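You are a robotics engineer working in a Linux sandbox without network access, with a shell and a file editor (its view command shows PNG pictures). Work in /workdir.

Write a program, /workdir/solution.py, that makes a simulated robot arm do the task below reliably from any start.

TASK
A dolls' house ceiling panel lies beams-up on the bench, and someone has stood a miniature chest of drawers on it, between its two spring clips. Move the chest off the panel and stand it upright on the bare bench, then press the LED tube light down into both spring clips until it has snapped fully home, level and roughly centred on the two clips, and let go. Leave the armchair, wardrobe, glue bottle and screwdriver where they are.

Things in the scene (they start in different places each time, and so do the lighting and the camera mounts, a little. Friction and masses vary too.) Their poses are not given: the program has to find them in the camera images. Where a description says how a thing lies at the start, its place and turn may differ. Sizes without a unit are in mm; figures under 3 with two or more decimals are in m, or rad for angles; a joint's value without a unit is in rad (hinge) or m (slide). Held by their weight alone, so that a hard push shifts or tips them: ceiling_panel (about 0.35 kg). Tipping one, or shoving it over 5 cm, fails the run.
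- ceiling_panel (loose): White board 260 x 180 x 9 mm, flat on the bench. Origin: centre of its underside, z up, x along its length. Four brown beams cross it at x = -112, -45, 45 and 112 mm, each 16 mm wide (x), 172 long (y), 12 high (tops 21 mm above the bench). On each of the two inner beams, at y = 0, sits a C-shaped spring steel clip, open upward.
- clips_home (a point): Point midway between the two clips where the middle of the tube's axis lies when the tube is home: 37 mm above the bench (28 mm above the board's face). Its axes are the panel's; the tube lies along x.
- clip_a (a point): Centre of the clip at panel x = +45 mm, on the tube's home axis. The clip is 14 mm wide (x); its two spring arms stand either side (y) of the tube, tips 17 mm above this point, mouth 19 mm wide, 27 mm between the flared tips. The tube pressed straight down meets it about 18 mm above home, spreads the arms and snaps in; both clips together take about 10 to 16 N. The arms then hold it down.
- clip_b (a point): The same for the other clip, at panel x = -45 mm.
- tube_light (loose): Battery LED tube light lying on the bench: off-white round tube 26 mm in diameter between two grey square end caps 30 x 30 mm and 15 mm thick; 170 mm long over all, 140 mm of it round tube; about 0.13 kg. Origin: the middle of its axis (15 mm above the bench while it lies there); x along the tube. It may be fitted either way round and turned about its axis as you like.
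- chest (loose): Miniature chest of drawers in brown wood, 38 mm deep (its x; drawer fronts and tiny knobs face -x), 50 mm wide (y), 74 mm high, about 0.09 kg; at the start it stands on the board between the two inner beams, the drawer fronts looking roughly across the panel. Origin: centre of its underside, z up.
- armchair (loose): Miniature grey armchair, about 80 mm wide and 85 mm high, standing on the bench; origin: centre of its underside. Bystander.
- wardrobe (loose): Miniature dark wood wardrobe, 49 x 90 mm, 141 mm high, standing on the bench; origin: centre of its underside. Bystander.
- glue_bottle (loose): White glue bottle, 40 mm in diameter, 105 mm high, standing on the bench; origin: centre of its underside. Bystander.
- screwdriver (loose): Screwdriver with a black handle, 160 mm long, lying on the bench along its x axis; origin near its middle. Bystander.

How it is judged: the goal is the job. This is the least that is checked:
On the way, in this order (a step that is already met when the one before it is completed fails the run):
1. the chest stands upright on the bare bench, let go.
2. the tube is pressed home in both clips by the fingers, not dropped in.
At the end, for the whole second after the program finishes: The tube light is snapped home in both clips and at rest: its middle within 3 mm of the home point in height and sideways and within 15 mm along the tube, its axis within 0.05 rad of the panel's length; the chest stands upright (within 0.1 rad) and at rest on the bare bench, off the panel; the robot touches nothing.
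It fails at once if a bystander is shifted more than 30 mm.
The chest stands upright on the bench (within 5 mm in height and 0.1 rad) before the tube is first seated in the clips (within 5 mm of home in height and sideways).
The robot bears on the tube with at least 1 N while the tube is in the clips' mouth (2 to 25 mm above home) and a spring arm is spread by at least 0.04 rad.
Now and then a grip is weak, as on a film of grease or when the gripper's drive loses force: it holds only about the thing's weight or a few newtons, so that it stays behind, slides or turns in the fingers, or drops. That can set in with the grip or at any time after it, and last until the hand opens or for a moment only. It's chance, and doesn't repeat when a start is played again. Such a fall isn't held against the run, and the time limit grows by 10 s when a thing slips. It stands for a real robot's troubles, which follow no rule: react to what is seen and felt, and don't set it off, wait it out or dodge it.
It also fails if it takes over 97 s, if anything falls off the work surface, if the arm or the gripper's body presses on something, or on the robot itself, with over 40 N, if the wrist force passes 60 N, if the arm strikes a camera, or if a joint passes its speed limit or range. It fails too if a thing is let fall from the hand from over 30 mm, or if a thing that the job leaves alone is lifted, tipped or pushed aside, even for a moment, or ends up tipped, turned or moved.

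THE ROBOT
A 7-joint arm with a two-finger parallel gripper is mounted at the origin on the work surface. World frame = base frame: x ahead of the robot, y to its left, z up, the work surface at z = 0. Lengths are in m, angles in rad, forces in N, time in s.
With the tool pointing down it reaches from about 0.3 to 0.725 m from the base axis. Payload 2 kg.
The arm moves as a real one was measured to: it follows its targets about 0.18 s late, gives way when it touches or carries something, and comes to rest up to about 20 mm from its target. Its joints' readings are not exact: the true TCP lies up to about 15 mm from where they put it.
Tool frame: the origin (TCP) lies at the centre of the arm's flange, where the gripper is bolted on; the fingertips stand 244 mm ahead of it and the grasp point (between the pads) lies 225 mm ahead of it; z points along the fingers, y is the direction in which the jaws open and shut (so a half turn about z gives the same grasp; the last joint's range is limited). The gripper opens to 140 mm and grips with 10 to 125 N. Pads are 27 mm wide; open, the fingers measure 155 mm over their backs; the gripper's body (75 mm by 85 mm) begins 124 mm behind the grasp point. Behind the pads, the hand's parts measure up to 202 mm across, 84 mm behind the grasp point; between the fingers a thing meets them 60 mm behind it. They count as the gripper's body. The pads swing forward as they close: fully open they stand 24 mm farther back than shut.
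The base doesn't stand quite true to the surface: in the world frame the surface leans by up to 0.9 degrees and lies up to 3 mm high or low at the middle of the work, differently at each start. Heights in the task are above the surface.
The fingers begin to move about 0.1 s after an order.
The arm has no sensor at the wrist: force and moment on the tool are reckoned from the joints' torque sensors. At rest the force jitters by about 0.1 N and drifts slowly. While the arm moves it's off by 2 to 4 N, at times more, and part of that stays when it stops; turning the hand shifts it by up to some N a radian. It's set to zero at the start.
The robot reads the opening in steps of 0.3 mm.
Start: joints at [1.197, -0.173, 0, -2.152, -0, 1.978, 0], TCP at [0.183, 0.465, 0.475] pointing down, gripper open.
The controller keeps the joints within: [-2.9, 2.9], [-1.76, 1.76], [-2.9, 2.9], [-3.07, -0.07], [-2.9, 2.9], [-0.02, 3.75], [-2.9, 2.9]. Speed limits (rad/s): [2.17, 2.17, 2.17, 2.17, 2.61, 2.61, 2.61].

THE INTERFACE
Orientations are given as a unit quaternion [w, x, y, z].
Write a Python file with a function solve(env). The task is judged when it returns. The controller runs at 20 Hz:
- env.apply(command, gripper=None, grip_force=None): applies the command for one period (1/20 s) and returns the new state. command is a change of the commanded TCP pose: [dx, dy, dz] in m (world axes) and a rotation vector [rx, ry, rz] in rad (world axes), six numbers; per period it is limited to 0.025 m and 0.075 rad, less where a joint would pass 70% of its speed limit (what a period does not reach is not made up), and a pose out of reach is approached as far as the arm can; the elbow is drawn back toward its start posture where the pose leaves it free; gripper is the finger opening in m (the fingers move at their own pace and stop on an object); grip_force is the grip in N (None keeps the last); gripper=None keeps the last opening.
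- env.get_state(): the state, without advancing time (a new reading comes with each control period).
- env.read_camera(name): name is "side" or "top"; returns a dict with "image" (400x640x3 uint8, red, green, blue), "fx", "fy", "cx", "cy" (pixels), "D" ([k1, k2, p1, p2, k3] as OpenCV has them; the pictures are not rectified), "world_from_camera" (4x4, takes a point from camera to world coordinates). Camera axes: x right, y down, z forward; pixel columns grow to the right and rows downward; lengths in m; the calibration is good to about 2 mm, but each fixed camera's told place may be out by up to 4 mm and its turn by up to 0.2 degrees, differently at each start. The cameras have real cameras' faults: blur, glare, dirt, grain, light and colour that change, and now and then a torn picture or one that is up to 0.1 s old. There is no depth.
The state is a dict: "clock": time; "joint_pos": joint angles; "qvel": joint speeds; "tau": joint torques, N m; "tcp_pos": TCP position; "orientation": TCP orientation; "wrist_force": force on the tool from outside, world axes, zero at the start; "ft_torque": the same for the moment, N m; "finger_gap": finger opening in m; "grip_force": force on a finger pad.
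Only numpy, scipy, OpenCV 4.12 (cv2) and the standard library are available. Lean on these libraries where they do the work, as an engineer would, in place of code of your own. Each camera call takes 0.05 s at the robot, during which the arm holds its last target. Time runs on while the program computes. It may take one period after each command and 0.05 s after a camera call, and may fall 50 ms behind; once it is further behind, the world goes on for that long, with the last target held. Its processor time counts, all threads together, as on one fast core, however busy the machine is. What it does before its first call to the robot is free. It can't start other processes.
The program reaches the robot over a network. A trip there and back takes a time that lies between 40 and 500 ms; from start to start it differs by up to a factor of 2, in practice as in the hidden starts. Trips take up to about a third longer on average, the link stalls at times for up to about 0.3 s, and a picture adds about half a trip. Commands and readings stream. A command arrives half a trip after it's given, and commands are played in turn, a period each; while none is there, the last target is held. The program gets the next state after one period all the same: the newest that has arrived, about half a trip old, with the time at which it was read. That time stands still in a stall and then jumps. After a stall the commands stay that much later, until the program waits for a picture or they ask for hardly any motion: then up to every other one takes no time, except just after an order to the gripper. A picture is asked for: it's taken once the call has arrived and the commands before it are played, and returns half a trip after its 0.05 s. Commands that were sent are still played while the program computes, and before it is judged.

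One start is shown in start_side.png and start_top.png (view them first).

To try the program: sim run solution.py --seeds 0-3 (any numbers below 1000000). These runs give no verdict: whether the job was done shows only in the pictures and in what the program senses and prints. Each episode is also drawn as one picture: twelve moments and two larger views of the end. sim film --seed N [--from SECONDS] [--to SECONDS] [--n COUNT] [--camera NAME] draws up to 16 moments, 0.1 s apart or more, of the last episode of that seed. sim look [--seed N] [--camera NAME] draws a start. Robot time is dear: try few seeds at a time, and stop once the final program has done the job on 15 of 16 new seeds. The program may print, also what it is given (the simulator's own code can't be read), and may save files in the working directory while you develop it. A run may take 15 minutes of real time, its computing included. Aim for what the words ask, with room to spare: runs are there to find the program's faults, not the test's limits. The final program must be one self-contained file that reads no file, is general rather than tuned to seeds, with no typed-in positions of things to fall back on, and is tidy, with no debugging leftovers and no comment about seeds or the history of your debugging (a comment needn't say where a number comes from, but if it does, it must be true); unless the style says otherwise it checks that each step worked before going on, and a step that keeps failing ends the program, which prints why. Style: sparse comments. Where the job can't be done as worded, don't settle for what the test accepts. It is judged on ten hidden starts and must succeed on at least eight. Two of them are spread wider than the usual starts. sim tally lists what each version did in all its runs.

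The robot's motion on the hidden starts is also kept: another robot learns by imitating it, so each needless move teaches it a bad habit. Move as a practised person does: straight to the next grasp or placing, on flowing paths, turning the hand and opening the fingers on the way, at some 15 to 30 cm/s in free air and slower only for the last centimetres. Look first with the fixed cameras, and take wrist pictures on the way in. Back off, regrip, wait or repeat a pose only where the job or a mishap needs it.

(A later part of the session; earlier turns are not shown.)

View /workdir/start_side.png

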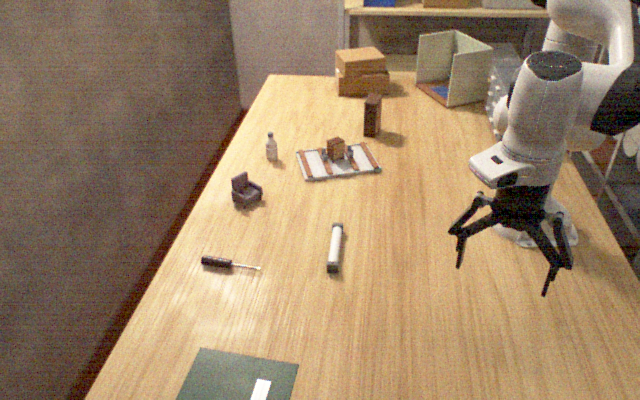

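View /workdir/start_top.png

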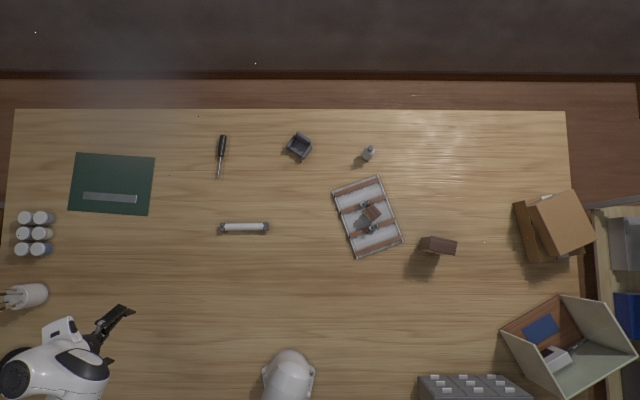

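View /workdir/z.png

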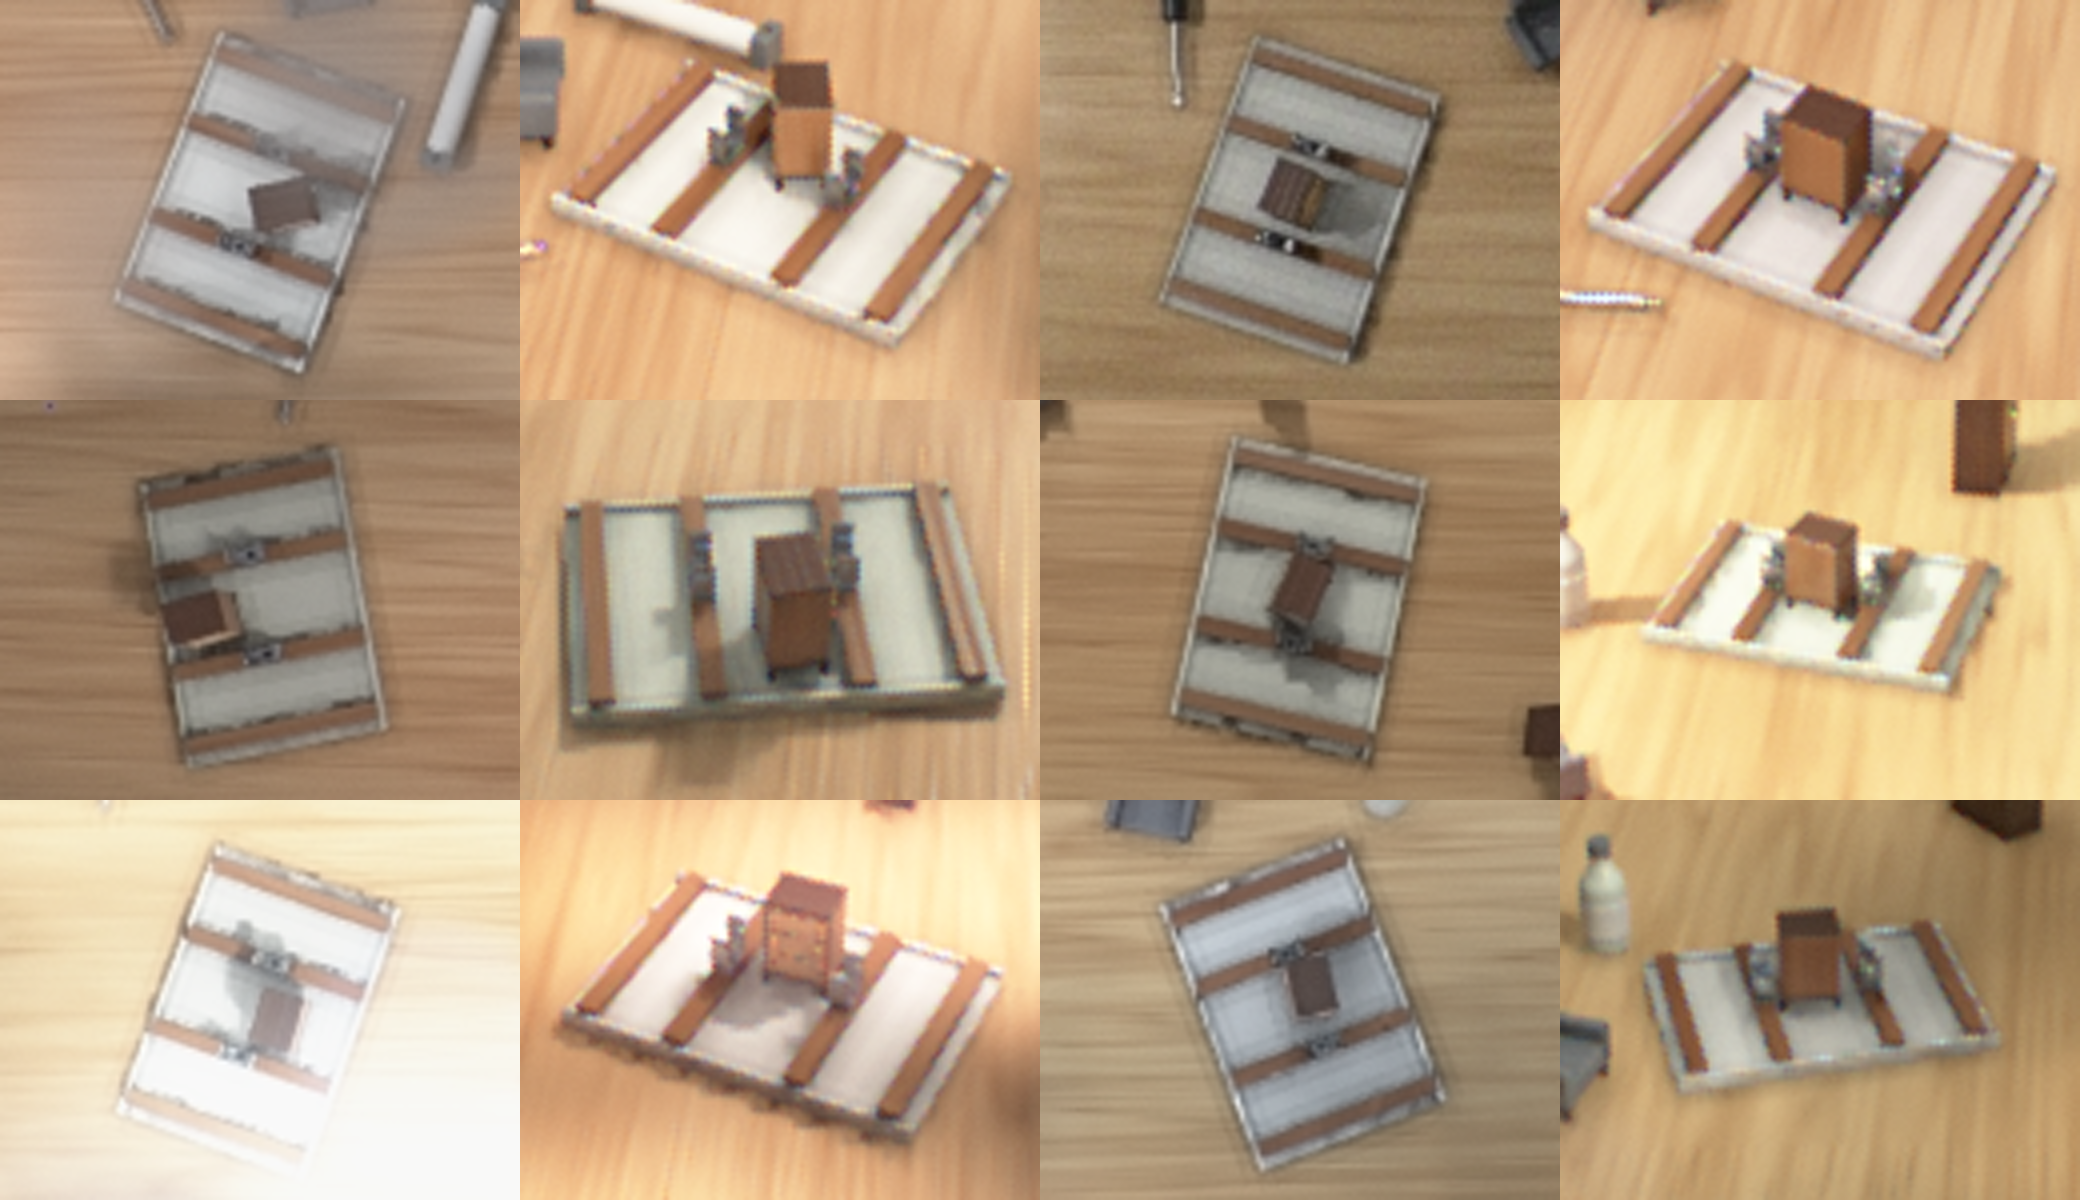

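```bash
cd /workdir; cat > tour.py <<'E'
import numpy as np, pickle, os
from scipy.spatial.transform import Rotation as Rot
def down(y): return Rot.from_euler('z',y)*Rot.from_euler('x',np.pi)
def solve(env):
    s=env.get_state(); p=s['tcp_pos'].copy(); q=s['orientation']; R=Rot.from_quat([*q[1:],q[0]])
    log=[];pics=[]
    def snap():
        a=env.read_camera('top');b=env.read_camera('side');st=env.apply(np.zeros(6));pics.append((a,b,st))
    snap()
    for x,y,z,yaw,g in [(.45,.2,.40,0,.14),(.45,.2,.40,1.57,.08),(.55,.1,.38,1.57,.03),(.55,.1,.38,0,.08),(.55,-.1,.38,0.3,.08),(.55,-.1,.39,0.3,.04),(.55,-.105,.39,0.3,.0),(.45,-.15,.38,-.8,.08),(.62,0,.39,-0.3,.07),(.5,.0,.38,0,.07)]:
        p1=np.array([x,y,z]);R1=down(yaw);rv=(R1*R.inv()).as_rotvec()
        n=int(max(np.linalg.norm(p1-p)/.2,np.linalg.norm(rv)/.7,.6)*20);d=p1-p;u0=0
        for k in range(1,n+21):
            t=min(k/n,1);u=t*t*(3-2*t)
            s=env.apply(np.r_[d,rv]*(u-u0),gripper=g);u0=u
            log.append((p+d*u,(Rot.from_rotvec(rv*u)*R).as_quat(),g,s))
        p,R=p1,R1
        snap()
        q=s['orientation']
        print(np.round((s['tcp_pos']-p)*1e3,1),np.round((Rot.from_quat([*q[1:],q[0]])*R.inv()).as_rotvec(),3),s['wrist_force'].round(1),s['finger_gap'])
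    pickle.dump((log,pics),open('data/t%d.pkl'%(abs(pics[0][0]['world_from_camera'][0,3])*1e5),'wb'))
E
sim run tour.py --seeds 1-2; ls data pics
```

```text
seed 1: ran (27.47 s)
  peaks (forces smoothed over 0.04 s; joint_speed as a share of its limit): {'wrist_N': 2.12, 'joint_speed': 0.44}
  printed:
    [-5.5 -3.3 -1.7] [-0.005  0.001  0.02 ] [-3.3  1.3  0.1] 0.14005800000000002
    [-6.3 -1.5 -1.8] [-0.009  0.    -0.014] [-0.1  2.1 -0.1] 0.080073
    [-5.1  0.2 -4. ] [-0.008  0.006 -0.009] [ 0.4  1.9 -0. ] 0.030132
    [-4.4 -1.2 -3.7] [-0.002  0.006  0.02 ] [-2.6 -0.5 -0.1] 0.080073
    [-4.3  2.2 -3.4] [-0.005  0.007 -0.014] [-2.5  1.  -0.4] 0.080073
    [-0.5  1.7 -7.3] [-0.002 -0.007 -0.013] [-3.9  0.2 -0.1] 0.039897
    [-1.   2.1 -6.9] [-0.    -0.009 -0.018] [-2.8  0.5  0.3] 0.0
    [ 5.1 -2.  -3.3] [0.016 0.011 0.015] [-3.7  1.6  0. ] 0.080073
    [-4.5  1.1 -3.8] [ 0.008 -0.015 -0.021] [-2.8  1.3 -0.2] 0.07002900000000001
    [ 3.1  0.5 -1.4] [-0.016  0.012 -0.015] [-2.1  1.3  0. ] 0.07002900000000001
seed 2: ran (28.43 s)
  peaks (forces smoothed over 0.04 s; joint_speed as a share of its limit): {'wrist_N': 2.11, 'joint_speed': 0.44}
  printed:
    [-5.5 -3.4 -1.7] [-0.006  0.001  0.02 ] [-0.2 -1.8  0. ] 0.14005800000000002
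    [-6.3 -1.5 -1.8] [-0.009  0.    -0.014] [ 1.1 -0.7 -0.5] 0.080073
    [-5.1  0.2 -4. ] [-0.008  0.006 -0.009] [ 1.  -1.5 -0.8] 0.030132
    [-4.4 -1.2 -3.7] [-0.002  0.006  0.02 ] [ 0.2 -1.8  0.1] 0.080073
    [-4.3  2.2 -3.4] [-0.005  0.007 -0.014] [-0.8 -0.9 -0.6] 0.080073
    [-0.5  1.7 -7.2] [-0.003 -0.007 -0.013] [-0.  -1.7 -0.7] 0.039897
    [-1.   2.1 -6.9] [-0.    -0.009 -0.018] [-0.7  0.3  0.6] 0.0
    [ 5.1 -2.  -3.3] [0.017 0.011 0.015] [-0.6 -2.3 -0.4] 0.080073
    [-4.5  1.1 -3.8] [ 0.009 -0.015 -0.021] [-0.8 -1.7  0.4] 0.07002900000000001
    [ 3.1  0.5 -1.4] [-0.016  0.012 -0.015] [-2.  -3.  -1.4] 0.07002900000000001
seed 1 drawn, picture: /workdir/pics/film_14_1.png
seed 2 drawn, picture: /workdir/pics/film_14_2.png
2 run
data:
p0.pkl
p1.pkl
p10.pkl
p11.pkl
p2.pkl
p3.pkl
p4.pkl
p5.pkl
p6.pkl
p7.pkl
p8.pkl
p9.pkl
t41393.pkl
t42585.pkl

pics:
film_14_1.png
film_14_2.png
```

```bash
cd /workdir; cat > z2.py <<'E'
import pickle,cv2,numpy as np,sys
from scipy.spatial.transform import Rotation as Rot
log,pics=pickle.load(open('data/t41393.pkl','rb'))
def proj(c,P):
    T=np.linalg.inv(c['world_from_camera']);K=np.array([[c['fx'],0,c['cx']],[0,c['fy'],c['cy']],[0,0,1]])
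    return cv2.projectPoints(np.array(P,float).reshape(-1,3),cv2.Rodrigues(T[:3,:3])[0],T[:3,3],K,c['D'])[0][:,0]
t=[]
for a,b,s in pics[:10]:
    q=s['orientation'];R=Rot.from_quat([*q[1:],q[0]])
    for c in (a,b):
        u=proj(c,s['tcp_pos']+R.apply([0,0,.13]))[0].astype(int)
        im=cv2.copyMakeBorder(c['image'],90,90,90,90,0)[u[1]+10:u[1]+170,u[0]+10:u[0]+170]
        t.append(cv2.resize(im,None,fx=2.6,fy=2.6,interpolation=cv2.INTER_CUBIC))
cv2.imwrite('z.png',np.vstack([np.hstack(t[r*4:r*4+4]) for r in range(5)])[...,::-1])
for p,q,g,s in log[:130:2]:
    o=s['orientation']
    print(round(s['clock'],2),(p*1e3).round(1),((s['tcp_pos']-p)*1e3).round(1),(Rot.from_quat([*o[1:],o[0]])*Rot.from_quat(q).inv()).as_rotvec().round(3),s['wrist_force'].round(1),round(s['finger_gap'],4))
E
python3 z2.py; python3 -c "import matplotlib"
```

View /workdir/z.png

```text
0.38 [183.4 465.5 472.1] [-0.5  0.5  0.1] [-0.     0.     0.002] [ 0.  -0.3 -0.2] 0.1401
0.49 [187.5 461.4 471. ] [-4.7  4.7  1.3] [-0.     0.     0.021] [ 0.1 -0.2 -0.1] 0.1401
0.59 [195.5 453.5 468.9] [-12.6  12.6   3.4] [-0.     0.     0.057] [ 0.1 -0.2  0.1] 0.1401
0.69 [206.7 442.3 465.8] [-22.5  23.    5.9] [-0.001  0.001  0.104] [ 0.2  1.2 -0.4] 0.1401
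0.79 [220.7 428.4 462. ] [-30.9  33.7   7.5] [-0.005  0.004  0.147] [-0.4  0.  -0.4] 0.1401
0.89 [237.  412.1 457.6] [-36.4  43.5   8. ] [-0.01   0.01   0.181] [-0.2  0.5 -0.1] 0.1401
0.98 [255.2 394.  452.7] [-41.2  52.3   8.6] [-0.012  0.014  0.213] [ 0.4 -0.3  0. ] 0.1401
1.09 [274.8 374.4 447.4] [-42.2  56.5   8.8] [-0.012  0.019  0.228] [-0.7  0.6 -0.3] 0.1401
1.19 [295.4 354.  441.8] [-43.8  59.4   9.9] [-0.01   0.021  0.243] [-0.  -0.4  0.9] 0.1401
1.29 [316.4 333.  436.1] [-44.9  60.5  11. ] [-0.009  0.021  0.254] [ 0.1 -0.8 -0.4] 0.1401
1.38 [337.4 312.1 430.5] [-47.1  61.9  12.1] [-0.008  0.021  0.266] [ 0.2  0.6 -1. ] 0.1401
1.49 [358.  291.6 424.9] [-45.1  58.5  11.9] [-0.006  0.02   0.258] [-0.4 -1.1 -0.2] 0.1401
1.59 [377.6 272.1 419.6] [-43.9  55.7  11.6] [-0.005  0.019  0.253] [ 0.2 -0.6 -0.7] 0.1401
1.69 [395.8 254.  414.7] [-42.7  51.   11.6] [-0.002  0.018  0.242] [-0.6 -1.1 -0.4] 0.1401
1.79 [412.1 237.7 410.2] [-41.2  44.8  12.3] [0.003 0.015 0.225] [-1.1 -2.2  0. ] 0.1401
1.88 [426.1 223.8 406.5] [-40.   39.5  13.1] [0.007 0.013 0.21 ] [-1.1 -0.7  0.4] 0.1401
1.98 [437.3 212.6 403.4] [-36.1  32.   11.9] [0.01  0.01  0.184] [ 0.4 -1.4 -0.1] 0.1401
2.08 [445.3 204.7 401.3] [-31.5  24.    8.7] [0.01  0.009 0.153] [-0.9 -1.4  0.4] 0.1401
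2.18 [449.5 200.5 400.1] [-25.3  15.    4.5] [0.009 0.008 0.115] [-1.2 -1.   0.1] 0.1401
2.29 [450. 200. 400.] [-16.4   4.8   0.5] [0.006 0.007 0.07 ] [-0.7 -1.6  0.3] 0.1401
2.39 [450. 200. 400.] [-9.9 -1.5 -1.7] [0.003 0.006 0.041] [ 0.5 -2.4 -0.1] 0.1401
2.49 [450. 200. 400.] [-6.3 -4.2 -2.7] [0.001 0.006 0.027] [-0.6 -1.3 -1.9] 0.1401
2.59 [450. 200. 400.] [-5.1 -4.6 -2.8] [-0.     0.006  0.022] [-1.1 -0.7 -0.7] 0.1401
2.69 [450. 200. 400.] [-5.2 -4.  -2.5] [-0.001  0.005  0.021] [-0.9 -1.6  0.8] 0.1401
2.79 [450. 200. 400.] [-5.5 -3.3 -2.3] [-0.002  0.004  0.021] [ 0.1 -1.1  0.8] 0.1401
2.88 [450. 200. 400.] [-5.6 -3.1 -2.1] [-0.003  0.003  0.021] [-0.6 -0.9 -0.1] 0.1401
2.99 [450. 200. 400.] [-5.6 -3.1 -2. ] [-0.003  0.003  0.021] [-0.2 -1.2 -0.9] 0.1401
3.08 [450. 200. 400.] [-5.5 -3.2 -1.9] [-0.004  0.002  0.021] [-0.5 -2.  -0.5] 0.1401
3.18 [450. 200. 400.] [-5.5 -3.3 -1.8] [-0.005  0.002  0.02 ] [-0.2 -1.8  0.1] 0.1401
3.67 [450. 200. 400.] [-5.6 -3.3 -1.5] [-0.008 -0.     0.018] [ 0.4 -2.2  0.7] 0.1401
3.77 [450. 200. 400.] [-5.6 -3.3 -1.5] [-0.008 -0.    -0.001] [ 0.3 -2.2  0.9] 0.1401
3.87 [450. 200. 400.] [-5.6 -3.2 -1.5] [-0.008 -0.001 -0.036] [ 0.2 -1.9  0.8] 0.1261
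3.97 [450. 200. 400.] [-5.8 -2.9 -1.5] [-0.009 -0.001 -0.086] [ 0.1 -2.   0.6] 0.101
4.08 [450. 200. 400.] [-6.2 -1.9 -1.5] [-0.009 -0.002 -0.138] [ 0.9 -1.2  1.1] 0.0804
4.17 [450. 200. 400.] [-6.5 -1.2 -1.5] [-0.01  -0.002 -0.179] [-1.8 -1.6  0.5] 0.0801
4.28 [450. 200. 400.] [-6.5 -1.1 -1.4] [-0.01  -0.003 -0.212] [ 0.1 -1.6  0.7] 0.0801
4.37 [450. 200. 400.] [-6.4 -1.4 -1.4] [-0.01  -0.003 -0.245] [ 0.1 -1.5  0.6] 0.0801
4.47 [450. 200. 400.] [-6.3 -1.7 -1.4] [-0.01  -0.003 -0.261] [ 0.5 -1.2 -0.2] 0.0801
4.58 [450. 200. 400.] [-6.2 -1.9 -1.4] [-0.01  -0.003 -0.278] [-0.8 -0.2  0.7] 0.0801
4.67 [450. 200. 400.] [-6.2 -2.  -1.4] [-0.01  -0.003 -0.29 ] [-0.2 -1.9  0.4] 0.0801
4.78 [450. 200. 400.] [-6.2 -2.  -1.4] [-0.01  -0.003 -0.297] [ 1.2 -1.5 -0.9] 0.0801
4.87 [450. 200. 400.] [-6.2 -2.  -1.4] [-0.01  -0.003 -0.308] [ 0.2 -1.1 -0.2] 0.0801
4.97 [450. 200. 400.] [-6.2 -1.9 -1.4] [-0.01  -0.003 -0.297] [-0.3 -0.6 -0.4] 0.0801
5.08 [450. 200. 400.] [-6.2 -1.9 -1.4] [-0.01  -0.003 -0.29 ] [ 0.6 -0.8  0.3] 0.0801
5.17 [450. 200. 400.] [-6.2 -1.9 -1.4] [-0.009 -0.002 -0.279] [ 0.1 -1.3  0.3] 0.0801
5.27 [450. 200. 400.] [-6.2 -1.9 -1.5] [-0.009 -0.002 -0.271] [ 0.2 -1.1 -0.4] 0.0801
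5.38 [450. 200. 400.] [-6.2 -1.8 -1.5] [-0.008 -0.002 -0.241] [-1.  -0.1 -0.2] 0.0801
5.47 [450. 200. 400.] [-6.2 -1.8 -1.6] [-0.008 -0.001 -0.215] [ 0.2 -1.  -0.2] 0.0801
5.58 [450. 200. 400.] [-6.2 -1.8 -1.6] [-0.008 -0.001 -0.185] [-0.3  0.1  0. ] 0.0801
5.67 [450. 200. 400.] [-6.2 -1.8 -1.7] [-0.008 -0.    -0.149] [ 0.7 -1.2  0.4] 0.0801
5.78 [450. 200. 400.] [-6.2 -1.8 -1.7] [-0.008  0.    -0.109] [ 0.3 -0.7  1. ] 0.0801
5.88 [450. 200. 400.] [-6.2 -1.8 -1.8] [-0.008  0.    -0.066] [-0.2 -0.7  0.2] 0.0801
5.97 [450. 200. 400.] [-6.2 -1.8 -1.8] [-0.008  0.    -0.039] [0.1 0.5 0.2] 0.0801
6.08 [450. 200. 400.] [-6.2 -1.8 -1.8] [-0.008  0.    -0.023] [ 0.1  0.5 -0.3] 0.0801
6.17 [450. 200. 400.] [-6.3 -1.6 -1.8] [-0.008  0.    -0.018] [ 0.7  0.4 -0.2] 0.0801
6.28 [450. 200. 400.] [-6.3 -1.5 -1.8] [-0.009  0.    -0.016] [ 1.3 -0.5 -0.4] 0.0801
6.38 [450. 200. 400.] [-6.3 -1.5 -1.8] [-0.009  0.    -0.015] [ 1.4 -0.8 -0.5] 0.0801
6.47 [450. 200. 400.] [-6.3 -1.5 -1.8] [-0.009  0.    -0.014] [ 1.1 -0.7 -0.6] 0.0801
6.58 [450. 200. 400.] [-6.3 -1.5 -1.8] [-0.009  0.    -0.014] [ 1.  -0.9 -0.6] 0.0801
6.67 [450. 200. 400.] [-6.3 -1.5 -1.8] [-0.009  0.    -0.014] [ 0.9 -0.7 -0.5] 0.0801
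6.78 [450. 200. 400.] [-6.3 -1.5 -1.8] [-0.009  0.    -0.014] [ 1.1 -0.7 -0.6] 0.0801
7.25 [451.5 198.5 399.7] [-7.8  0.  -1.6] [-0.009  0.    -0.014] [ 0.5 -0.6 -0.4] 0.0801
7.36 [461.8 188.2 397.6] [-18.2  10.4   0.5] [-0.009  0.    -0.014] [ 0.6 -0.3 -0.3] 0.0801
7.46 [479.2 170.8 394.2] [-35.1  27.    3.9] [-0.009  0.    -0.014] [-0.9  0.5 -1. ] 0.0639
7.56 [500. 150. 390.] [-52.3  43.2   7.6] [-0.01   0.001 -0.011] [-2.   0.9  0.6] 0.0388
Traceback (most recent call last):
  File "<string>", line 1, in <module>
    import matplotlib
ModuleNotFoundError: No module named 'matplotlib'
```

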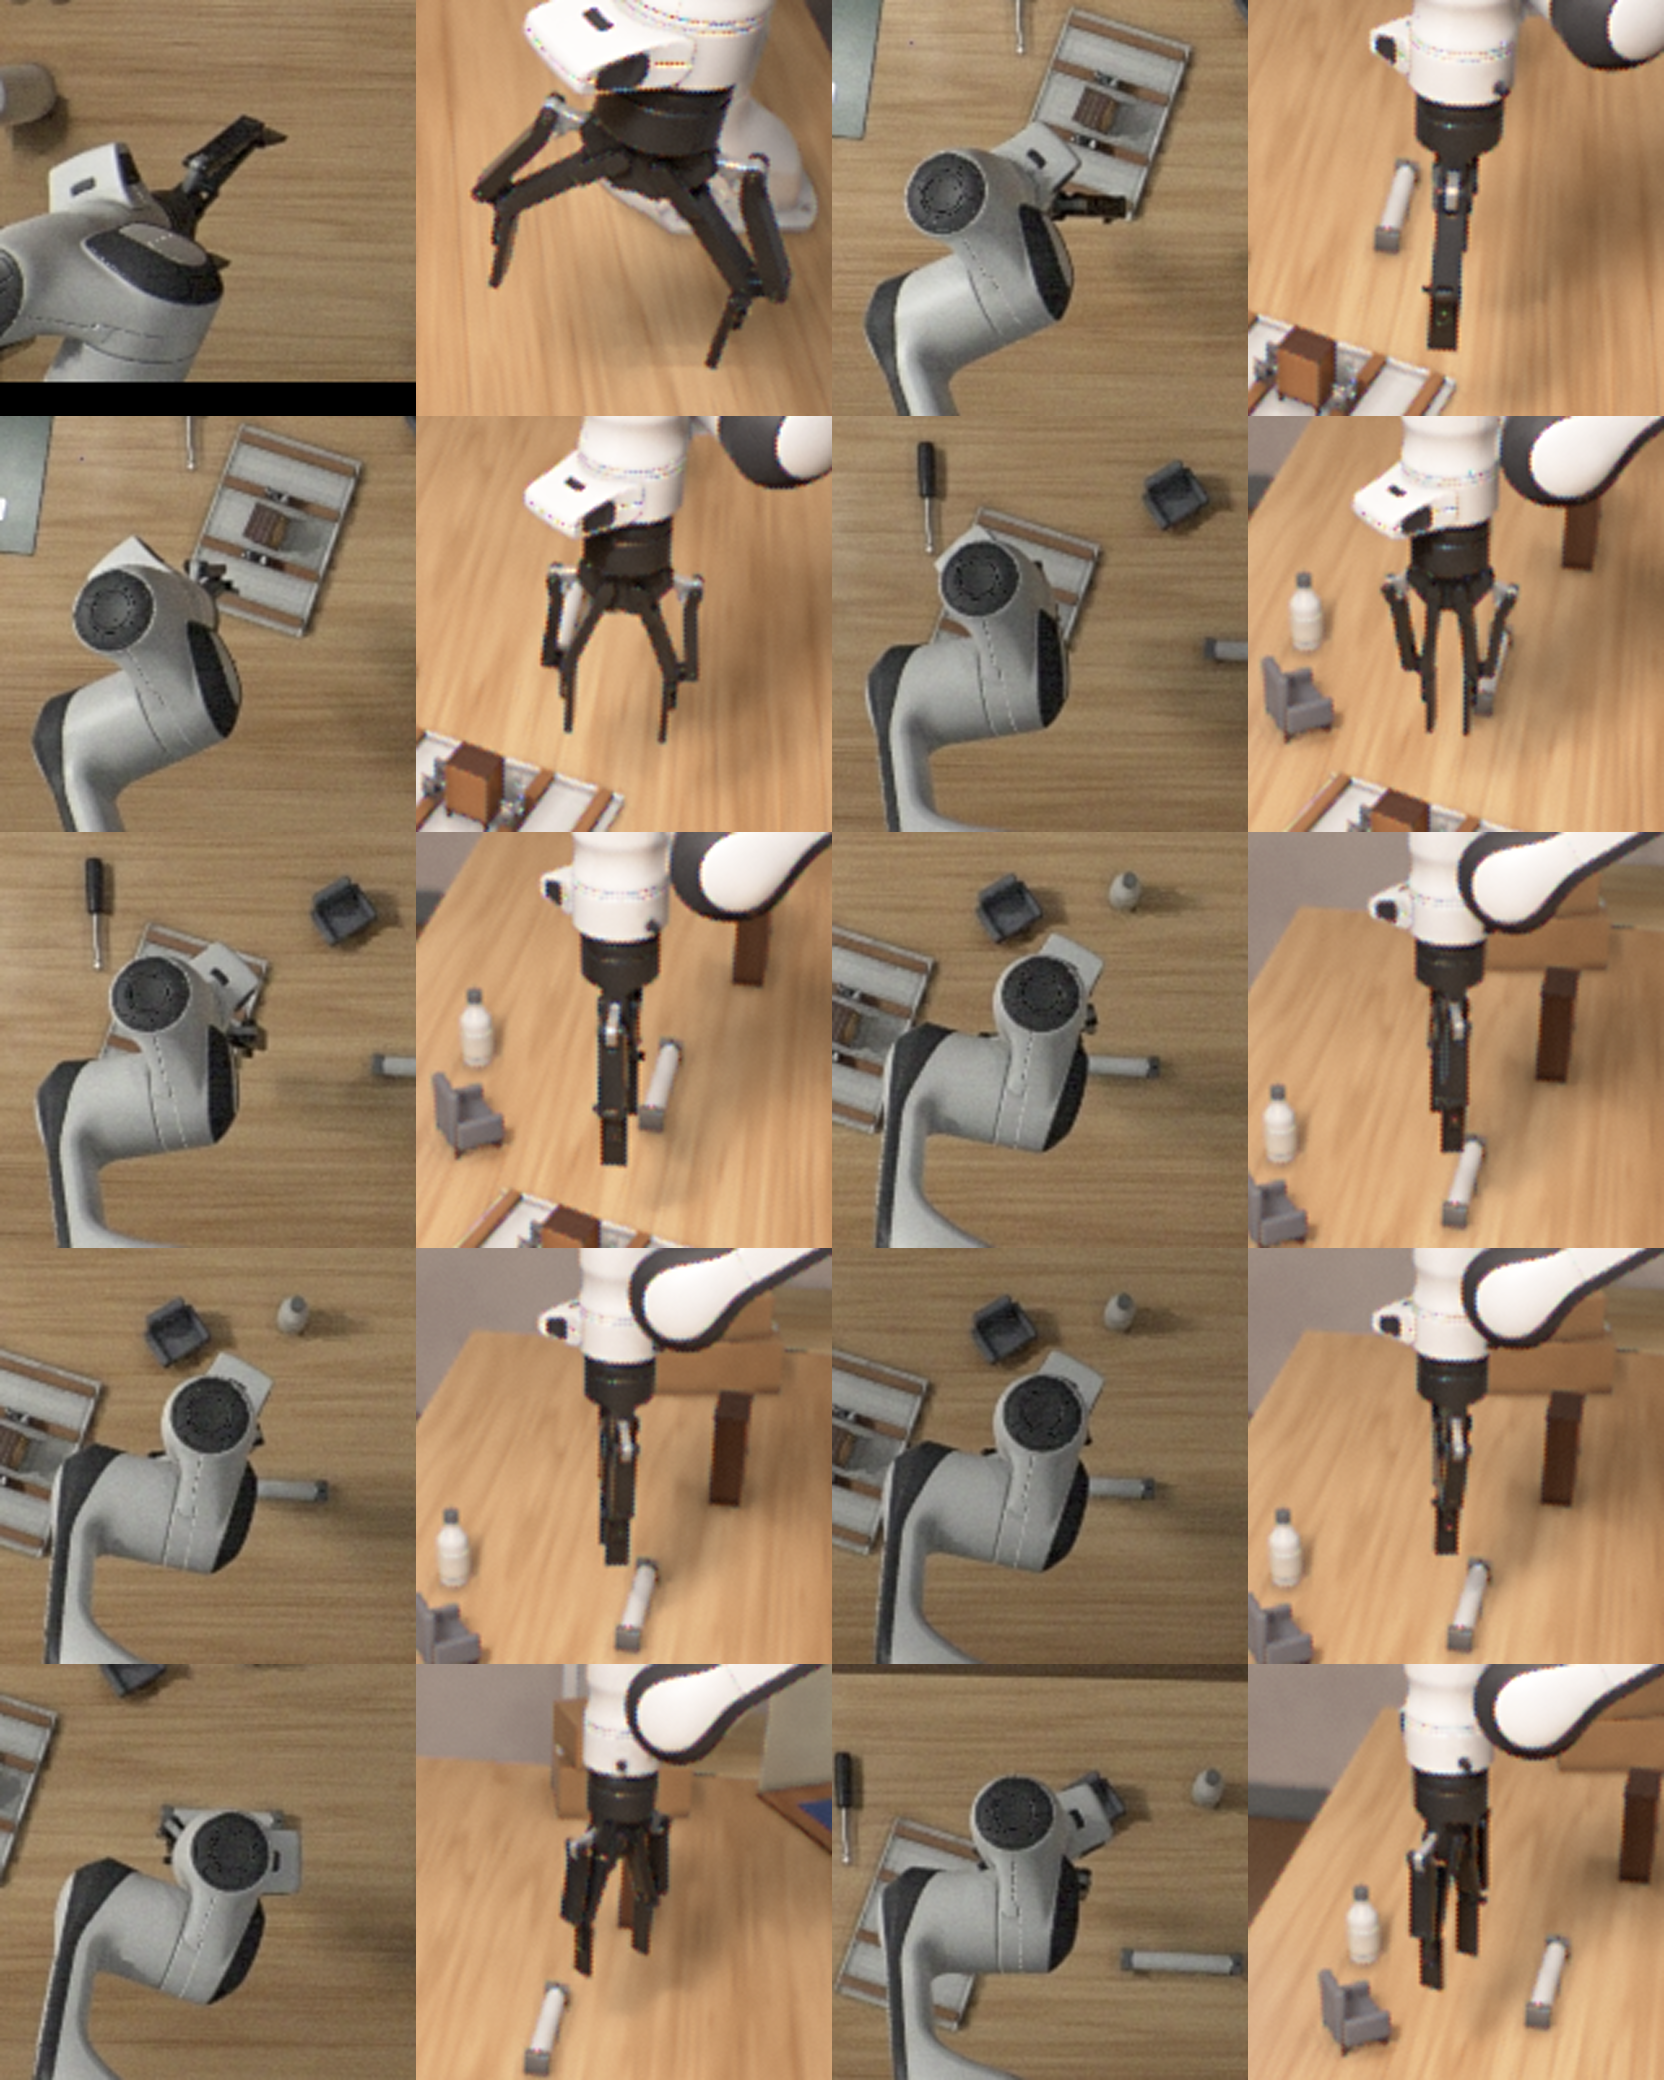

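```bash
cd /workdir; cat > kin.py <<'E'
import pickle,numpy as np
from scipy.spatial.transform import Rotation as Rot
np.set_printoptions(suppress=True,linewidth=200,precision=4)
DH=[(0,.333,0),(0,0,-1),(0,.316,1),(.0825,0,1),(-.0825,.384,-1),(0,0,1),(.088,.107,1)]
def fk(q):
    T=np.eye(4);ax=[];o=[]
    for (a,d,s),t in zip(DH,q):
        ca,sa=(1,0) if s==0 else (0,s);c,n=np.cos(t),np.sin(t)
        T=T@np.array([[c,-n,0,a],[n*ca,c*ca,-sa,-sa*d],[n*sa,c*sa,ca,ca*d],[0,0,0,1]])
        ax.append(T[:3,2]);o.append(T[:3,3])
    ax=np.array(ax);o=np.array(o)
    return T,np.vstack([np.cross(ax,T[:3,3]-o).T,ax.T])
if __name__=='__main__':
  log,pics=pickle.load(open('data/t41393.pkl','rb'))
  for a,b,s in pics:
    T,J=fk(s['joint_pos']);o=s['orientation']
    print(s['joint_pos'],T[:3,3]-s['tcp_pos'],(Rot.from_matrix(T[:3,:3]).inv()*Rot.from_quat([*o[1:],o[0]])).as_rotvec())
  for p,q,g,s in log[60:330:3]:
    T,J=fk(s['joint_pos'])
    e=np.r_[p-T[:3,3],(Rot.from_quat(q)*Rot.from_matrix(T[:3,:3]).inv()).as_rotvec()]
    print(round(s['clock'],2),(np.linalg.pinv(J)@e*1e3).round(1),(s['qvel']*1e3).round(0))
E
python3 kin.py
```

```text
[ 1.197  -0.1682  0.     -2.1522 -0.      1.9784 -0.    ] [-0. -0. -0.] [ 0. -0. -0.]
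[ 0.6104 -0.1472 -0.1888 -2.3238 -0.0422  2.1758  0.4278] [ 0. -0. -0.] [ 0. -0. -0.]
[ 0.5376 -0.1448 -0.1135 -2.3238 -0.03    2.1758 -1.1133] [-0. -0. -0.] [ 0.  0. -0.]
[ 0.3237  0.0801 -0.1435 -2.1168  0.0069  2.1886 -1.3846] [-0. -0. -0.] [ 0.  0. -0.]
[ 0.259   0.0801 -0.081  -2.1155  0.0073  2.1886  0.1543] [-0. -0. -0.] [ 0. -0.  0.]
[-0.0424  0.0801 -0.1365 -2.1155  0.0073  2.1886 -0.4691] [-0. -0. -0.] [ 0.  0. -0.]
[-0.0981  0.0801 -0.0802 -2.1011  0.0073  2.1886 -0.4691] [ 0. -0. -0.] [0. 0. 0.]
[-0.1342  0.0801 -0.052  -2.1     0.0073  2.1886 -0.472 ] [ 0.  0. -0.] [0. 0. 0.]
[-0.2697 -0.1313 -0.0527 -2.3668  0.0057  2.2196  0.4595] [-0.  0. -0.] [ 0. -0. -0.]
[-0.0807  0.2395  0.0881 -1.8778 -0.0169  2.1313  0.3342] [ 0.  0. -0.] [ 0. -0.  0.]
[-0.062  -0.0678  0.0637 -2.29   -0.0142  2.2106  0.0247] [-0. -0. -0.] [ 0. -0. -0.]
3.77 [ 2.1 16.7 -1.6 21.5 12.4 -1.9 -8. ] [-16.  -0.  16.  -2.  -0.  -0.   4.]
3.92 [  6.   16.5  -5.7  21.4  12.3  -1.6 -66.7] [-38.   3.  46.  -2.  -1.   2.  -1.]
4.08 [  10.1   16.3  -12.5   21.2   12.1   -1.  -147.9] [ -21.    2.   44.    3.    3.   -0. -216.]
4.22 [  13.2   16.1  -17.4   21.    12.    -0.6 -207.3] [ -21.    3.   24.    1.    2.    1. -517.]
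4.37 [  16.7   16.   -20.3   20.9   11.7   -0.3 -255.1] [ -15.   -1.    9.    0.    1.   -1. -717.]
4.53 [  18.9   16.   -21.4   20.8   11.5   -0.1 -279.1] [  -5.   -1.    3.    2.   -2.    1. -869.]
4.67 [  20.3   15.9  -22.5   20.8   11.3    0.  -298.6] [   1.    0.   -2.   -0.    1.   -1. -971.]
4.83 [  20.9   15.9  -23.1   20.8   11.2    0.1 -307.6] [    0.    -1.    -1.    -1.    -2.    -1. -1034.]
4.97 [  20.8   15.9  -23.    20.8   10.9    0.  -305.9] [   -0.     0.     1.    -1.     6.     0. -1063.]
5.12 [  19.9   16.   -22.    20.9   10.1   -0.2 -293.4] [    1.     0.    -0.    -2.     7.    -1. -1052.]
5.27 [  18.8   15.9  -21.    21.     9.3   -0.4 -278.5] [  -0.    1.   -2.   -4.    7.   -1. -997.]
5.42 [  16.3   15.9  -18.6   21.1    8.9   -0.7 -244.1] [  -1.   -0.   -1.    0.    5.   -4. -907.]
5.58 [  12.8   15.8  -15.1   21.2    8.9   -1.  -192.4] [  -2.    2.    0.   -1.    7.    1. -765.]
5.72 [   9.4   15.8  -11.8   21.3    9.1   -1.3 -142.6] [  -1.    2.   -1.   -2.    4.   -1. -599.]
5.88 [  4.9  15.8  -7.3  21.4   9.8  -1.5 -74.8] [ -28.    1.   24.    0.    4.    1. -377.]
6.03 [  2.3  15.8  -4.9  21.4  10.4  -1.7 -37.5] [ -43.    1.   44.   -0.    3.   -2. -138.]
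6.17 [  1.5  15.8  -4.5  21.4  11.1  -1.7 -27.4] [-47.   2.  50.  -1.   1.  -3. -33.]
6.32 [  1.2  15.8  -4.5  21.4  11.4  -1.6 -25.4] [-48.   4.  47.  -1.   3.   1. -13.]
6.47 [  1.1  15.8  -4.5  21.4  11.5  -1.6 -24.8] [-46.  -1.  48.  -2.   3.  -2.  -7.]
6.62 [  1.1  15.7  -4.5  21.4  11.5  -1.6 -24.6] [-44.  -1.  44.   1.   4.  -0.  -6.]
6.78 [  1.1  15.7  -4.5  21.4  11.4  -1.6 -24.5] [-42.   3.  40.   0.   7.  -0.  -6.]
7.3 [ -5.4  25.1 -13.1  28.8  11.2   0.7 -39.4] [-1. -1. -0.  1. -0.  3. -1.]
7.46 [ -31.9   65.3  -48.9   60.5    9.9   10.2 -100.5] [-53.  17.   3.  12.  -2.  -2. -63.]
7.61 [ -57.7  113.2  -81.9   99.3   12.5   20.6 -157.1] [-242.  160.  -58.  142.    5.   22. -331.]
7.76 [ -60.   139.6  -79.2  126.6   22.3   16.4 -162.1] [-328.  364. -214.  329.   64.   51. -566.]
7.9 [ -38.6  116.2  -43.7  114.1   26.9    3.7 -110.4] [-334.  473. -190.  435.  103.   17. -562.]
8.06 [ -7.9  50.4  -5.3  58.9  17.4  -3.1 -39. ] [-216.  366.  -53.  332.   64.   -1. -281.]
8.21 [  1.3  14.4   4.   28.   12.9  -4.2 -19.6] [ -3. 122.  -1. 104.  -1.  -3.  -7.]
8.36 [ -1.    8.    1.7  21.3  12.6  -4.2 -19.4] [-0. -0. 40. 17. -1.  3. -1.]
8.51 [ -3.3   7.9  -0.5  19.5  12.2  -4.2 -19.2] [-27.  -0.  44.   8.  -2.   0.  -1.]
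8.66 [ -3.5   7.8  -0.8  19.1  11.4  -4.2 -18.6] [-58.   0.  54.  -0.   1.  -2.   0.]
8.81 [ -2.9   7.7  -0.4  19.1  10.4  -4.2 -17.9] [-57.  -1.  53.   1.  -0.   1.   1.]
9.33 [ -2.5   7.5  -0.5  19.    8.4  -4.2 -14.1] [-2. -0.  4.  3.  1. -0. -1.]
9.48 [-1.3  7.5 -1.8 19.1  8.5 -4.3 20. ] [-24.  -0.  26.   0.   0.   1.  -1.]
9.62 [ 1.5  7.5 -4.  19.2  8.6 -4.6 90. ] [-43.  -3.  29.   1.  -1.   3.   2.]
9.78 [  5.4   7.5  -5.2  19.2   8.1  -4.8 160.5] [-38.  -0.  23.   0.  -1.   1. 351.]
9.93 [  8.3   7.5  -7.7  19.2   8.5  -5.  238.1] [-16.   3.  15.   1.   0.   0. 424.]
10.08 [ 10.    7.5 -10.   19.3   8.6  -5.1 293.9] [-10.   1.  19.   2.   1.   1. 692.]
10.23 [ 10.9   7.5 -11.6  19.2   8.7  -5.2 330.4] [ -9.  -0.  13.   0.   1.   0. 857.]
10.38 [ 11.5   7.5 -12.6  19.1   8.7  -5.3 352.6] [ -3.  -1.   8.   1.   0.  -2. 968.]
10.53 [ 11.8   7.5 -13.   18.9   8.7  -5.3 361.7] [  -2.   -2.    5.    1.   -1.    1. 1035.]
10.67 [ 12.2   7.5 -13.5  18.8   8.8  -5.3 375.2] [  -3.    1.    6.   -0.    0.   -2. 1060.]
10.82 [ 11.3   7.5 -12.6  18.7   8.5  -5.2 349.3] [  -2.    1.    5.    5.   -1.    0. 1049.]
10.98 [  9.9   7.5 -11.3  18.5   8.1  -5.1 310.6] [ -5.  -1.   2.   0.  -1.  -3. 996.]
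11.13 [  8.4   7.4  -9.7  18.4   7.7  -5.  267.7] [-10.   1.   6.   1.  -1.  -0. 902.]
11.28 [  6.5   7.4  -7.7  18.2   7.2  -4.8 211.9] [-11.   1.  11.   2.  -1.   1. 775.]
11.43 [  4.2   7.3  -5.2  18.1   6.4  -4.6 143.3] [-17.   2.  14.  -0.  -0.  -1. 598.]
11.58 [ 1.9  7.2 -2.6 18.   5.6 -4.4 71.8] [-25.   1.  24.  -3.   1.  -1. 385.]
11.73 [ 0.7  7.1 -1.1 18.   4.9 -4.3 32.5] [-30.   2.  29.   3.  -1.  -1. 148.]
11.88 [ 0.5  7.1 -0.5 17.9  4.3 -4.3 21.5] [-35.  -2.  32.   2.   1.   1.  33.]
12.03 [ 0.6  7.  -0.3 17.9  3.7 -4.3 19.3] [-32.   4.  33.  -2.  -1.  -2.   8.]
12.18 [ 0.7  7.  -0.3 17.9  3.2 -4.2 18.9] [-31.  -1.  30.  -1.  -0.  -3.   3.]
12.32 [ 0.7  7.  -0.3 17.9  2.7 -4.2 18.9] [-28.   1.  32.   1.  -1.  -0.   0.]
12.48 [ 0.7  6.9 -0.4 17.8  2.3 -4.2 19. ] [-27.   0.  27.   0.  -3.  -0.   2.]
13.07 [-11.5   0.8  -9.7   9.9   1.4  -2.4 -20.5] [-5.  1.  7.  0. -1. -1. -4.]
13.22 [ -41.4  -14.4  -32.1  -10.     1.4    2.2 -122.3] [-61.   2.  -1.  -0.  -1.  -2.   0.]
13.38 [ -71.3  -30.1  -54.1  -30.5    1.4    7.  -229.7] [-253.    1.  -13.    3.    1.   -1. -471.]
13.53 [ -83.8  -32.9  -63.2  -34.4    2.6    8.2 -274.5] [-349.   -3. -163.   -1.   -1.   -0. -866.]
13.68 [ -77.1  -19.8  -56.9  -18.     5.8    4.9 -263.2] [ -392.    -0.  -206.    -2.    -0.    -0. -1006.]
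13.82 [ -55.8   -1.8  -39.5    4.8   10.    -0.2 -204. ] [-359.    1. -171.   -0.   -2.    0. -917.]
13.97 [ -23.3    7.   -14.2   16.2   12.    -3.3 -104. ] [-269.   -1.  -89.    0.   -4.   -2. -643.]
14.12 [ -2.4   8.    1.6  17.7  11.7  -4.1 -37.6] [-116.    3.   -0.   -1.    2.   -1. -223.]
14.28 [  0.2   7.9   3.2  17.8  11.5  -4.2 -24.2] [ 1.  1. 26.  1.  2. -2. -5.]
14.42 [ -2.3   7.9   0.7  17.8  11.2  -4.2 -23.9] [-1. -1. 37.  0. -0.  2. -1.]
14.57 [ -3.8   7.8  -1.   17.7  10.6  -4.2 -23.5] [-44.   2.  50.   1.  -2.  -1.  -2.]
14.72 [ -3.5   7.7  -0.8  17.8   9.7  -4.2 -22.9] [-58.   1.  50.  -3.   1.  -1.   2.]
14.88 [ -3.    7.6  -0.4  17.8   8.8  -4.2 -22.3] [-53.   1.  50.  -1.   0.   2.   1.]
15.4 [ -2.9   6.5  -0.6  18.6   7.   -6.  -21. ] [ 0.  1.  3. -1. -1. -2.  1.]
15.56 [ -2.8   2.7  -0.7  22.1   6.1 -13.2 -20.4] [-32.  -1.  34.   1.  -0.  -2.   3.]
15.71 [ -2.6  -1.9  -0.7  24.9   4.8 -22.  -19.5] [-39.   1.  40.  21.  -4.  -0.  -3.]
15.86 [ -2.4  -4.7  -0.7  23.5   3.8 -27.8 -18.8] [-39.   1.  39.  37.   1.  -1.  -1.]
16.01 [ -2.4  -4.8  -0.7  18.7   3.3 -28.3 -18.4] [-38.   0.  37.  32.   3.   1.  -2.]
16.16 [ -2.3  -4.8  -0.7  15.9   2.9 -28.3 -18. ] [-36.   2.  36.   8.  -5.  -2.   0.]
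16.31 [ -2.3  -4.8  -0.8  15.6   2.4 -28.3 -17.7] [-34.  -1.  34.   0.   3.  -0.   1.]
16.46 [ -2.2  -4.9  -0.8  15.6   1.9 -28.3 -17.3] [-31.  -2.  33.   1.  -3.  -1.   3.]
16.61 [ -2.2  -4.9  -0.8  15.6   1.5 -28.3 -17. ] [-30.   1.  28.  -2.  -0.  -1.   0.]
16.74 [ -2.1  -4.9  -0.8  15.6   1.1 -28.3 -16.8] [-27.  -1.  29.  -1.  -2.  -1.  -0.]
16.79 [ -2.1  -5.   -0.8  15.6   1.  -28.3 -16.7] [-28.   1.  28.   2.  -1.  -1.   2.]
17.54 [ -2.8  -4.6  -1.5  16.1   0.2 -28.4 -17.4] [-6. -1.  8. -1.  0.  0.  1.]
17.69 [ -4.4  -3.8  -2.9  17.2   0.2 -28.7 -20.5] [-22.  -0.  17.  -0.  -1.  -0.  -2.]
17.84 [ -5.2  -2.9  -3.5  18.2   0.1 -28.9 -23.5] [-30.  -0.  16.   4.   4.   1.  -1.]
17.98 [ -4.6  -2.5  -2.8  18.5  -0.1 -29.  -24.5] [-35.  -1.  11.   1.   2.  -0.  -4.]
18.14 [ -2.8  -2.5  -1.3  18.1  -0.4 -29.1 -22.3] [-31.   1.  13.   1.   1.  -0. -10.]
18.29 [ -2.2  -2.5  -0.7  17.9  -0.7 -29.1 -21.3] [-20.   2.  19.  -0.   1.   3.   1.]
18.43 [ -2.3  -2.5  -0.9  17.9  -1.  -29.1 -21.1] [-15.   0.  20.  -0.  -1.  -1.   1.]
18.59 [ -2.4  -2.5  -1.1  17.9  -1.3 -29.1 -20.9] [-19.  -1.  19.  -0.  -1.  -1.  -1.]
18.73 [ -2.4  -2.5  -1.1  17.9  -1.5 -29.1 -20.8] [-16.  -1.  17.   0.   2.   1.   1.]
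18.89 [ -2.4  -2.5  -1.   17.9  -1.8 -29.1 -20.6] [-18.  -2.  18.   2.   0.   1.  -0.]
19.59 [ -2.4  -3.3  -1.4  16.8  -2.3 -28.8 -17.2] [-0. -1.  2. -2. -3.  0. -1.]
19.74 [ -3.2 -13.6  -5.2   2.2  -2.8 -24.5  25.2] [-5. -1.  6. -0.  2. -0. -0.]
```

```bash
cd /workdir; cat > idn.py <<'E'
from kin import *
log,pics=pickle.load(open('data/t41393.pkl','rb'))
def ik(q,p,R):
    q=q.copy()
    for _ in range(4):
        T,J=fk(q);q+=np.linalg.pinv(J)@np.r_[p-T[:3,3],(R*Rot.from_matrix(T[:3,:3]).inv()).as_rotvec()]
    return q
for d in (1,2,3):
  E=[];V=[];A=[]
  for i in range(d+1,len(log)-1):
    p,q,g,_=log[i-d];s=log[i][3]
    if s['clock']-log[i-d-1][3]['clock']>.06*(d+1) or log[i+1][3]['clock']-s['clock']>.07: continue
    E.append(ik(s['joint_pos'],p,Rot.from_quat(q))-s['joint_pos']);V.append(s['qvel']);A.append((log[i+1][3]['qvel']-log[i-1][3]['qvel'])*10)
  E,V,A=map(np.array,(E,V,A))
  print(d)
  for j in range(7):
    m=abs(V[:,j])>.015
    X=np.c_[V[m,j],np.sign(V[m,j]),np.ones(m.sum()),A[m,j]]
    c=np.linalg.lstsq(X,E[m,j],rcond=None)[0];print(j+1,m.sum(),c,np.std(E[m,j]-X@c).round(4),np.percentile(E[~m,j],[5,95]))
E
python3 idn.py
```

```text
1
1 291 [ 0.1777 -0.0043  0.0013  0.0172] 0.0054 [-0.0214  0.0175]
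2 110 [ 0.2096  0.0324 -0.0083  0.0371] 0.0182 [-0.0239  0.0164]
3 248 [ 0.2276 -0.0031 -0.0067  0.0159] 0.0053 [-0.0204  0.0092]
4 130 [ 0.2408  0.029  -0.0024  0.0369] 0.026 [-0.0209  0.0314]
5 35 [ 0.1436  0.0179 -0.0001  0.0163] 0.0014 [-0.0168  0.0211]
6 88 [ 0.2421  0.0218 -0.0143  0.0274] 0.009 [-0.029   0.0134]
7 236 [0.2288 0.0273 0.006  0.0216] 0.0207 [-0.0304  0.0272]
2
1 289 [ 0.1396 -0.0034  0.0009  0.0114] 0.004 [-0.018  0.014]
2 110 [ 0.2006  0.0258 -0.0104  0.0301] 0.0164 [-0.0239  0.0164]
3 247 [ 0.1728 -0.0023 -0.0053  0.0107] 0.0045 [-0.0165  0.0058]
4 130 [ 0.2244  0.0231 -0.0035  0.0292] 0.0228 [-0.0209  0.024 ]
5 35 [0.1107 0.0173 0.0002 0.0099] 0.0014 [-0.0168  0.0202]
6 88 [ 0.2112  0.0215 -0.0138  0.022 ] 0.0091 [-0.029   0.0132]
7 236 [0.1864 0.0247 0.0053 0.0131] 0.0187 [-0.0291  0.0271]
3
1 285 [ 0.0989 -0.0023  0.0005  0.0066] 0.003 [-0.0135  0.0104]
2 110 [ 0.1853  0.0197 -0.0121  0.0228] 0.0154 [-0.0239  0.0165]
3 245 [ 0.1161 -0.0016 -0.0037  0.0069] 0.0038 [-0.0129  0.0041]
4 129 [ 0.2046  0.0164 -0.0036  0.0204] 0.0193 [-0.0197  0.0218]
5 35 [0.0643 0.0172 0.0007 0.0044] 0.0016 [-0.0168  0.0168]
6 88 [ 0.1762  0.0211 -0.0133  0.0162] 0.0097 [-0.029   0.0131]
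7 235 [0.1408 0.023  0.0049 0.0055] 0.0183 [-0.0254  0.0269]
```

```bash
cd /workdir; cat > idn2.py <<'E'
from idn import *
print('----')
Kq=np.diag([40,30,50,25,35,25,10.]);Dq=np.diag([4,6,5,5,3,2,1.]);Dx=np.diag([37,37,37,2,2,2.])
for kx in (400,750,1500):
 for d in (2,3):
  Kx=np.diag([kx]*3+[15]*3)
  Y=[];V=[];A=[];DV=[]
  for i in range(d+1,len(log)-1):
    p,q,g,_=log[i-d];s=log[i][3]
    if s['clock']-log[i-d-1][3]['clock']>.06*(d+1) or log[i+1][3]['clock']-s['clock']>.07: continue
    e=ik(s['joint_pos'],p,Rot.from_quat(q))-s['joint_pos'];T,J=fk(s['joint_pos'])
    Y.append((Kq+J.T@Kx@J)@e);DV.append((Dq+J.T@Dx@J)@s['qvel']);V.append(s['qvel']);A.append((log[i+1][3]['qvel']-log[i-1][3]['qvel'])*10)
  Y,V,A,DV=map(np.array,(Y,V,A,DV))
  print(kx,d)
  for j in range(7):
    m=abs(V[:,j])>.015
    X=np.c_[DV[m,j],np.sign(V[m,j]),np.ones(m.sum()),A[m,j]]
    c=np.linalg.lstsq(X,Y[m,j],rcond=None)[0];print(j+1,m.sum(),c,np.std(Y[m,j]-X@c).round(3),np.percentile(Y[~m,j],[3,97]))
E
python3 idn2.py | sed -n '/----/,$p'
```

```text
----
400 2
1 289 [ 1.5096 -0.1093 -0.1549  2.9163] 0.507 [-3.6614  3.4672]
2 110 [ 1.2753  1.1776 -1.0943  1.7303] 0.669 [-1.9451  0.3356]
3 247 [ 1.64   -0.2793 -0.3211  3.5513] 0.499 [-6.2414  3.0784]
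4 130 [1.2977 1.4282 0.4731 1.1898] 1.054 [-0.3007  1.8579]
5 35 [ 1.113   0.7338 -0.151   0.2548] 0.118 [-1.1249  2.4462]
6 88 [ 1.4935  0.7046 -0.1901 -0.0824] 0.118 [-0.7674  0.6966]
7 236 [1.5657 0.4823 0.0885 0.2816] 0.522 [-0.7131  0.5456]
400 3
1 285 [ 1.0554 -0.01   -0.1087  1.7561] 0.361 [-2.9428  2.4928]
2 110 [ 1.1865  0.9782 -1.1909  1.4085] 0.593 [-1.7911  0.3299]
3 245 [ 1.1349 -0.1899 -0.2625  2.1539] 0.417 [-4.3149  2.6124]
4 129 [1.1586 1.0294 0.4536 0.7601] 0.94 [-0.2978  1.8398]
5 35 [ 0.9515  0.6546 -0.1113  0.0781] 0.099 [-0.8908  2.0159]
6 88 [ 1.2073  0.6801 -0.2246 -0.0726] 0.104 [-0.7659  0.6118]
7 235 [1.1765 0.4604 0.0851 0.1103] 0.503 [-0.5369  0.5193]
750 2
1 289 [ 2.4305 -0.2659 -0.3617  5.0129] 1.108 [-3.7207  3.7297]
2 110 [ 1.6512  1.3231 -1.5378  2.3199] 0.946 [-3.4516  0.2323]
3 247 [ 2.6288 -0.3004 -0.6814  5.9697] 1.005 [-9.2886  2.9603]
4 130 [1.8485 2.2452 0.8268 1.6475] 1.433 [-0.3452  3.0519]
5 35 [-0.1011  0.7926 -0.6872  0.0833] 0.308 [-1.3554  2.4464]
6 88 [ 3.7405  0.3044 -0.0517 -0.3195] 0.39 [-1.245   1.3826]
7 236 [1.5657 0.4823 0.0885 0.2816] 0.522 [-0.7131  0.5456]
750 3
1 285 [ 1.6928 -0.1023 -0.2814  3.0486] 0.8 [-2.9906  2.4071]
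2 110 [ 1.5362  1.1252 -1.6839  1.9201] 0.747 [-3.1564  0.2261]
3 245 [ 1.8129 -0.1811 -0.5657  3.6279] 0.835 [-6.1702  2.4763]
4 129 [1.6402 1.6458 0.7985 1.03  ] 1.28 [-0.3347  3.0075]
5 35 [ 0.1195  0.6775 -0.4831 -0.0425] 0.188 [-1.0215  2.0141]
6 88 [ 3.2106  0.3452 -0.136  -0.1681] 0.366 [-0.9513  1.2883]
7 235 [1.1765 0.4604 0.0851 0.1103] 0.503 [-0.5369  0.5193]
1500 2
1 289 [ 4.4036 -0.6014 -0.805   9.5055] 2.774 [-3.894   5.9682]
2 110 [ 2.4566  1.635  -2.4882  3.5832] 1.798 [-6.5397  0.0789]
3 247 [ 4.7475 -0.3456 -1.4534 11.1519] 2.452 [-17.168    3.3304]
4 130 [3.0286 3.9958 1.5848 2.6281] 2.298 [-0.4967  5.7594]
5 35 [-2.7026  0.9184 -1.8363 -0.2841] 0.853 [-2.7003  2.4468]
6 88 [ 8.5558 -0.5531  0.2449 -0.8275] 1.068 [-2.6021  2.7101]
7 236 [1.5657 0.4823 0.0885 0.2816] 0.522 [-0.7131  0.5456]
1500 3
1 285 [ 3.0588 -0.3001 -0.6513  5.8184] 2.049 [-3.1666  3.2281]
2 110 [ 2.2856  1.44   -2.7403  3.0165] 1.307 [-6.1475  0.0043]
3 245 [ 3.2658 -0.1623 -1.2154  6.7864] 1.989 [-10.6582   2.7909]
4 129 [2.6722 2.9666 1.5377 1.6081] 2.041 [-0.4726  5.6776]
5 35 [-1.6635  0.7266 -1.2798 -0.3008] 0.541 [-1.8655  2.0102]
6 88 [ 7.5035 -0.3725  0.0538 -0.3726] 0.986 [-2.0518  2.4265]
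7 235 [1.1765 0.4604 0.0851 0.1103] 0.503 [-0.5369  0.5193]
```

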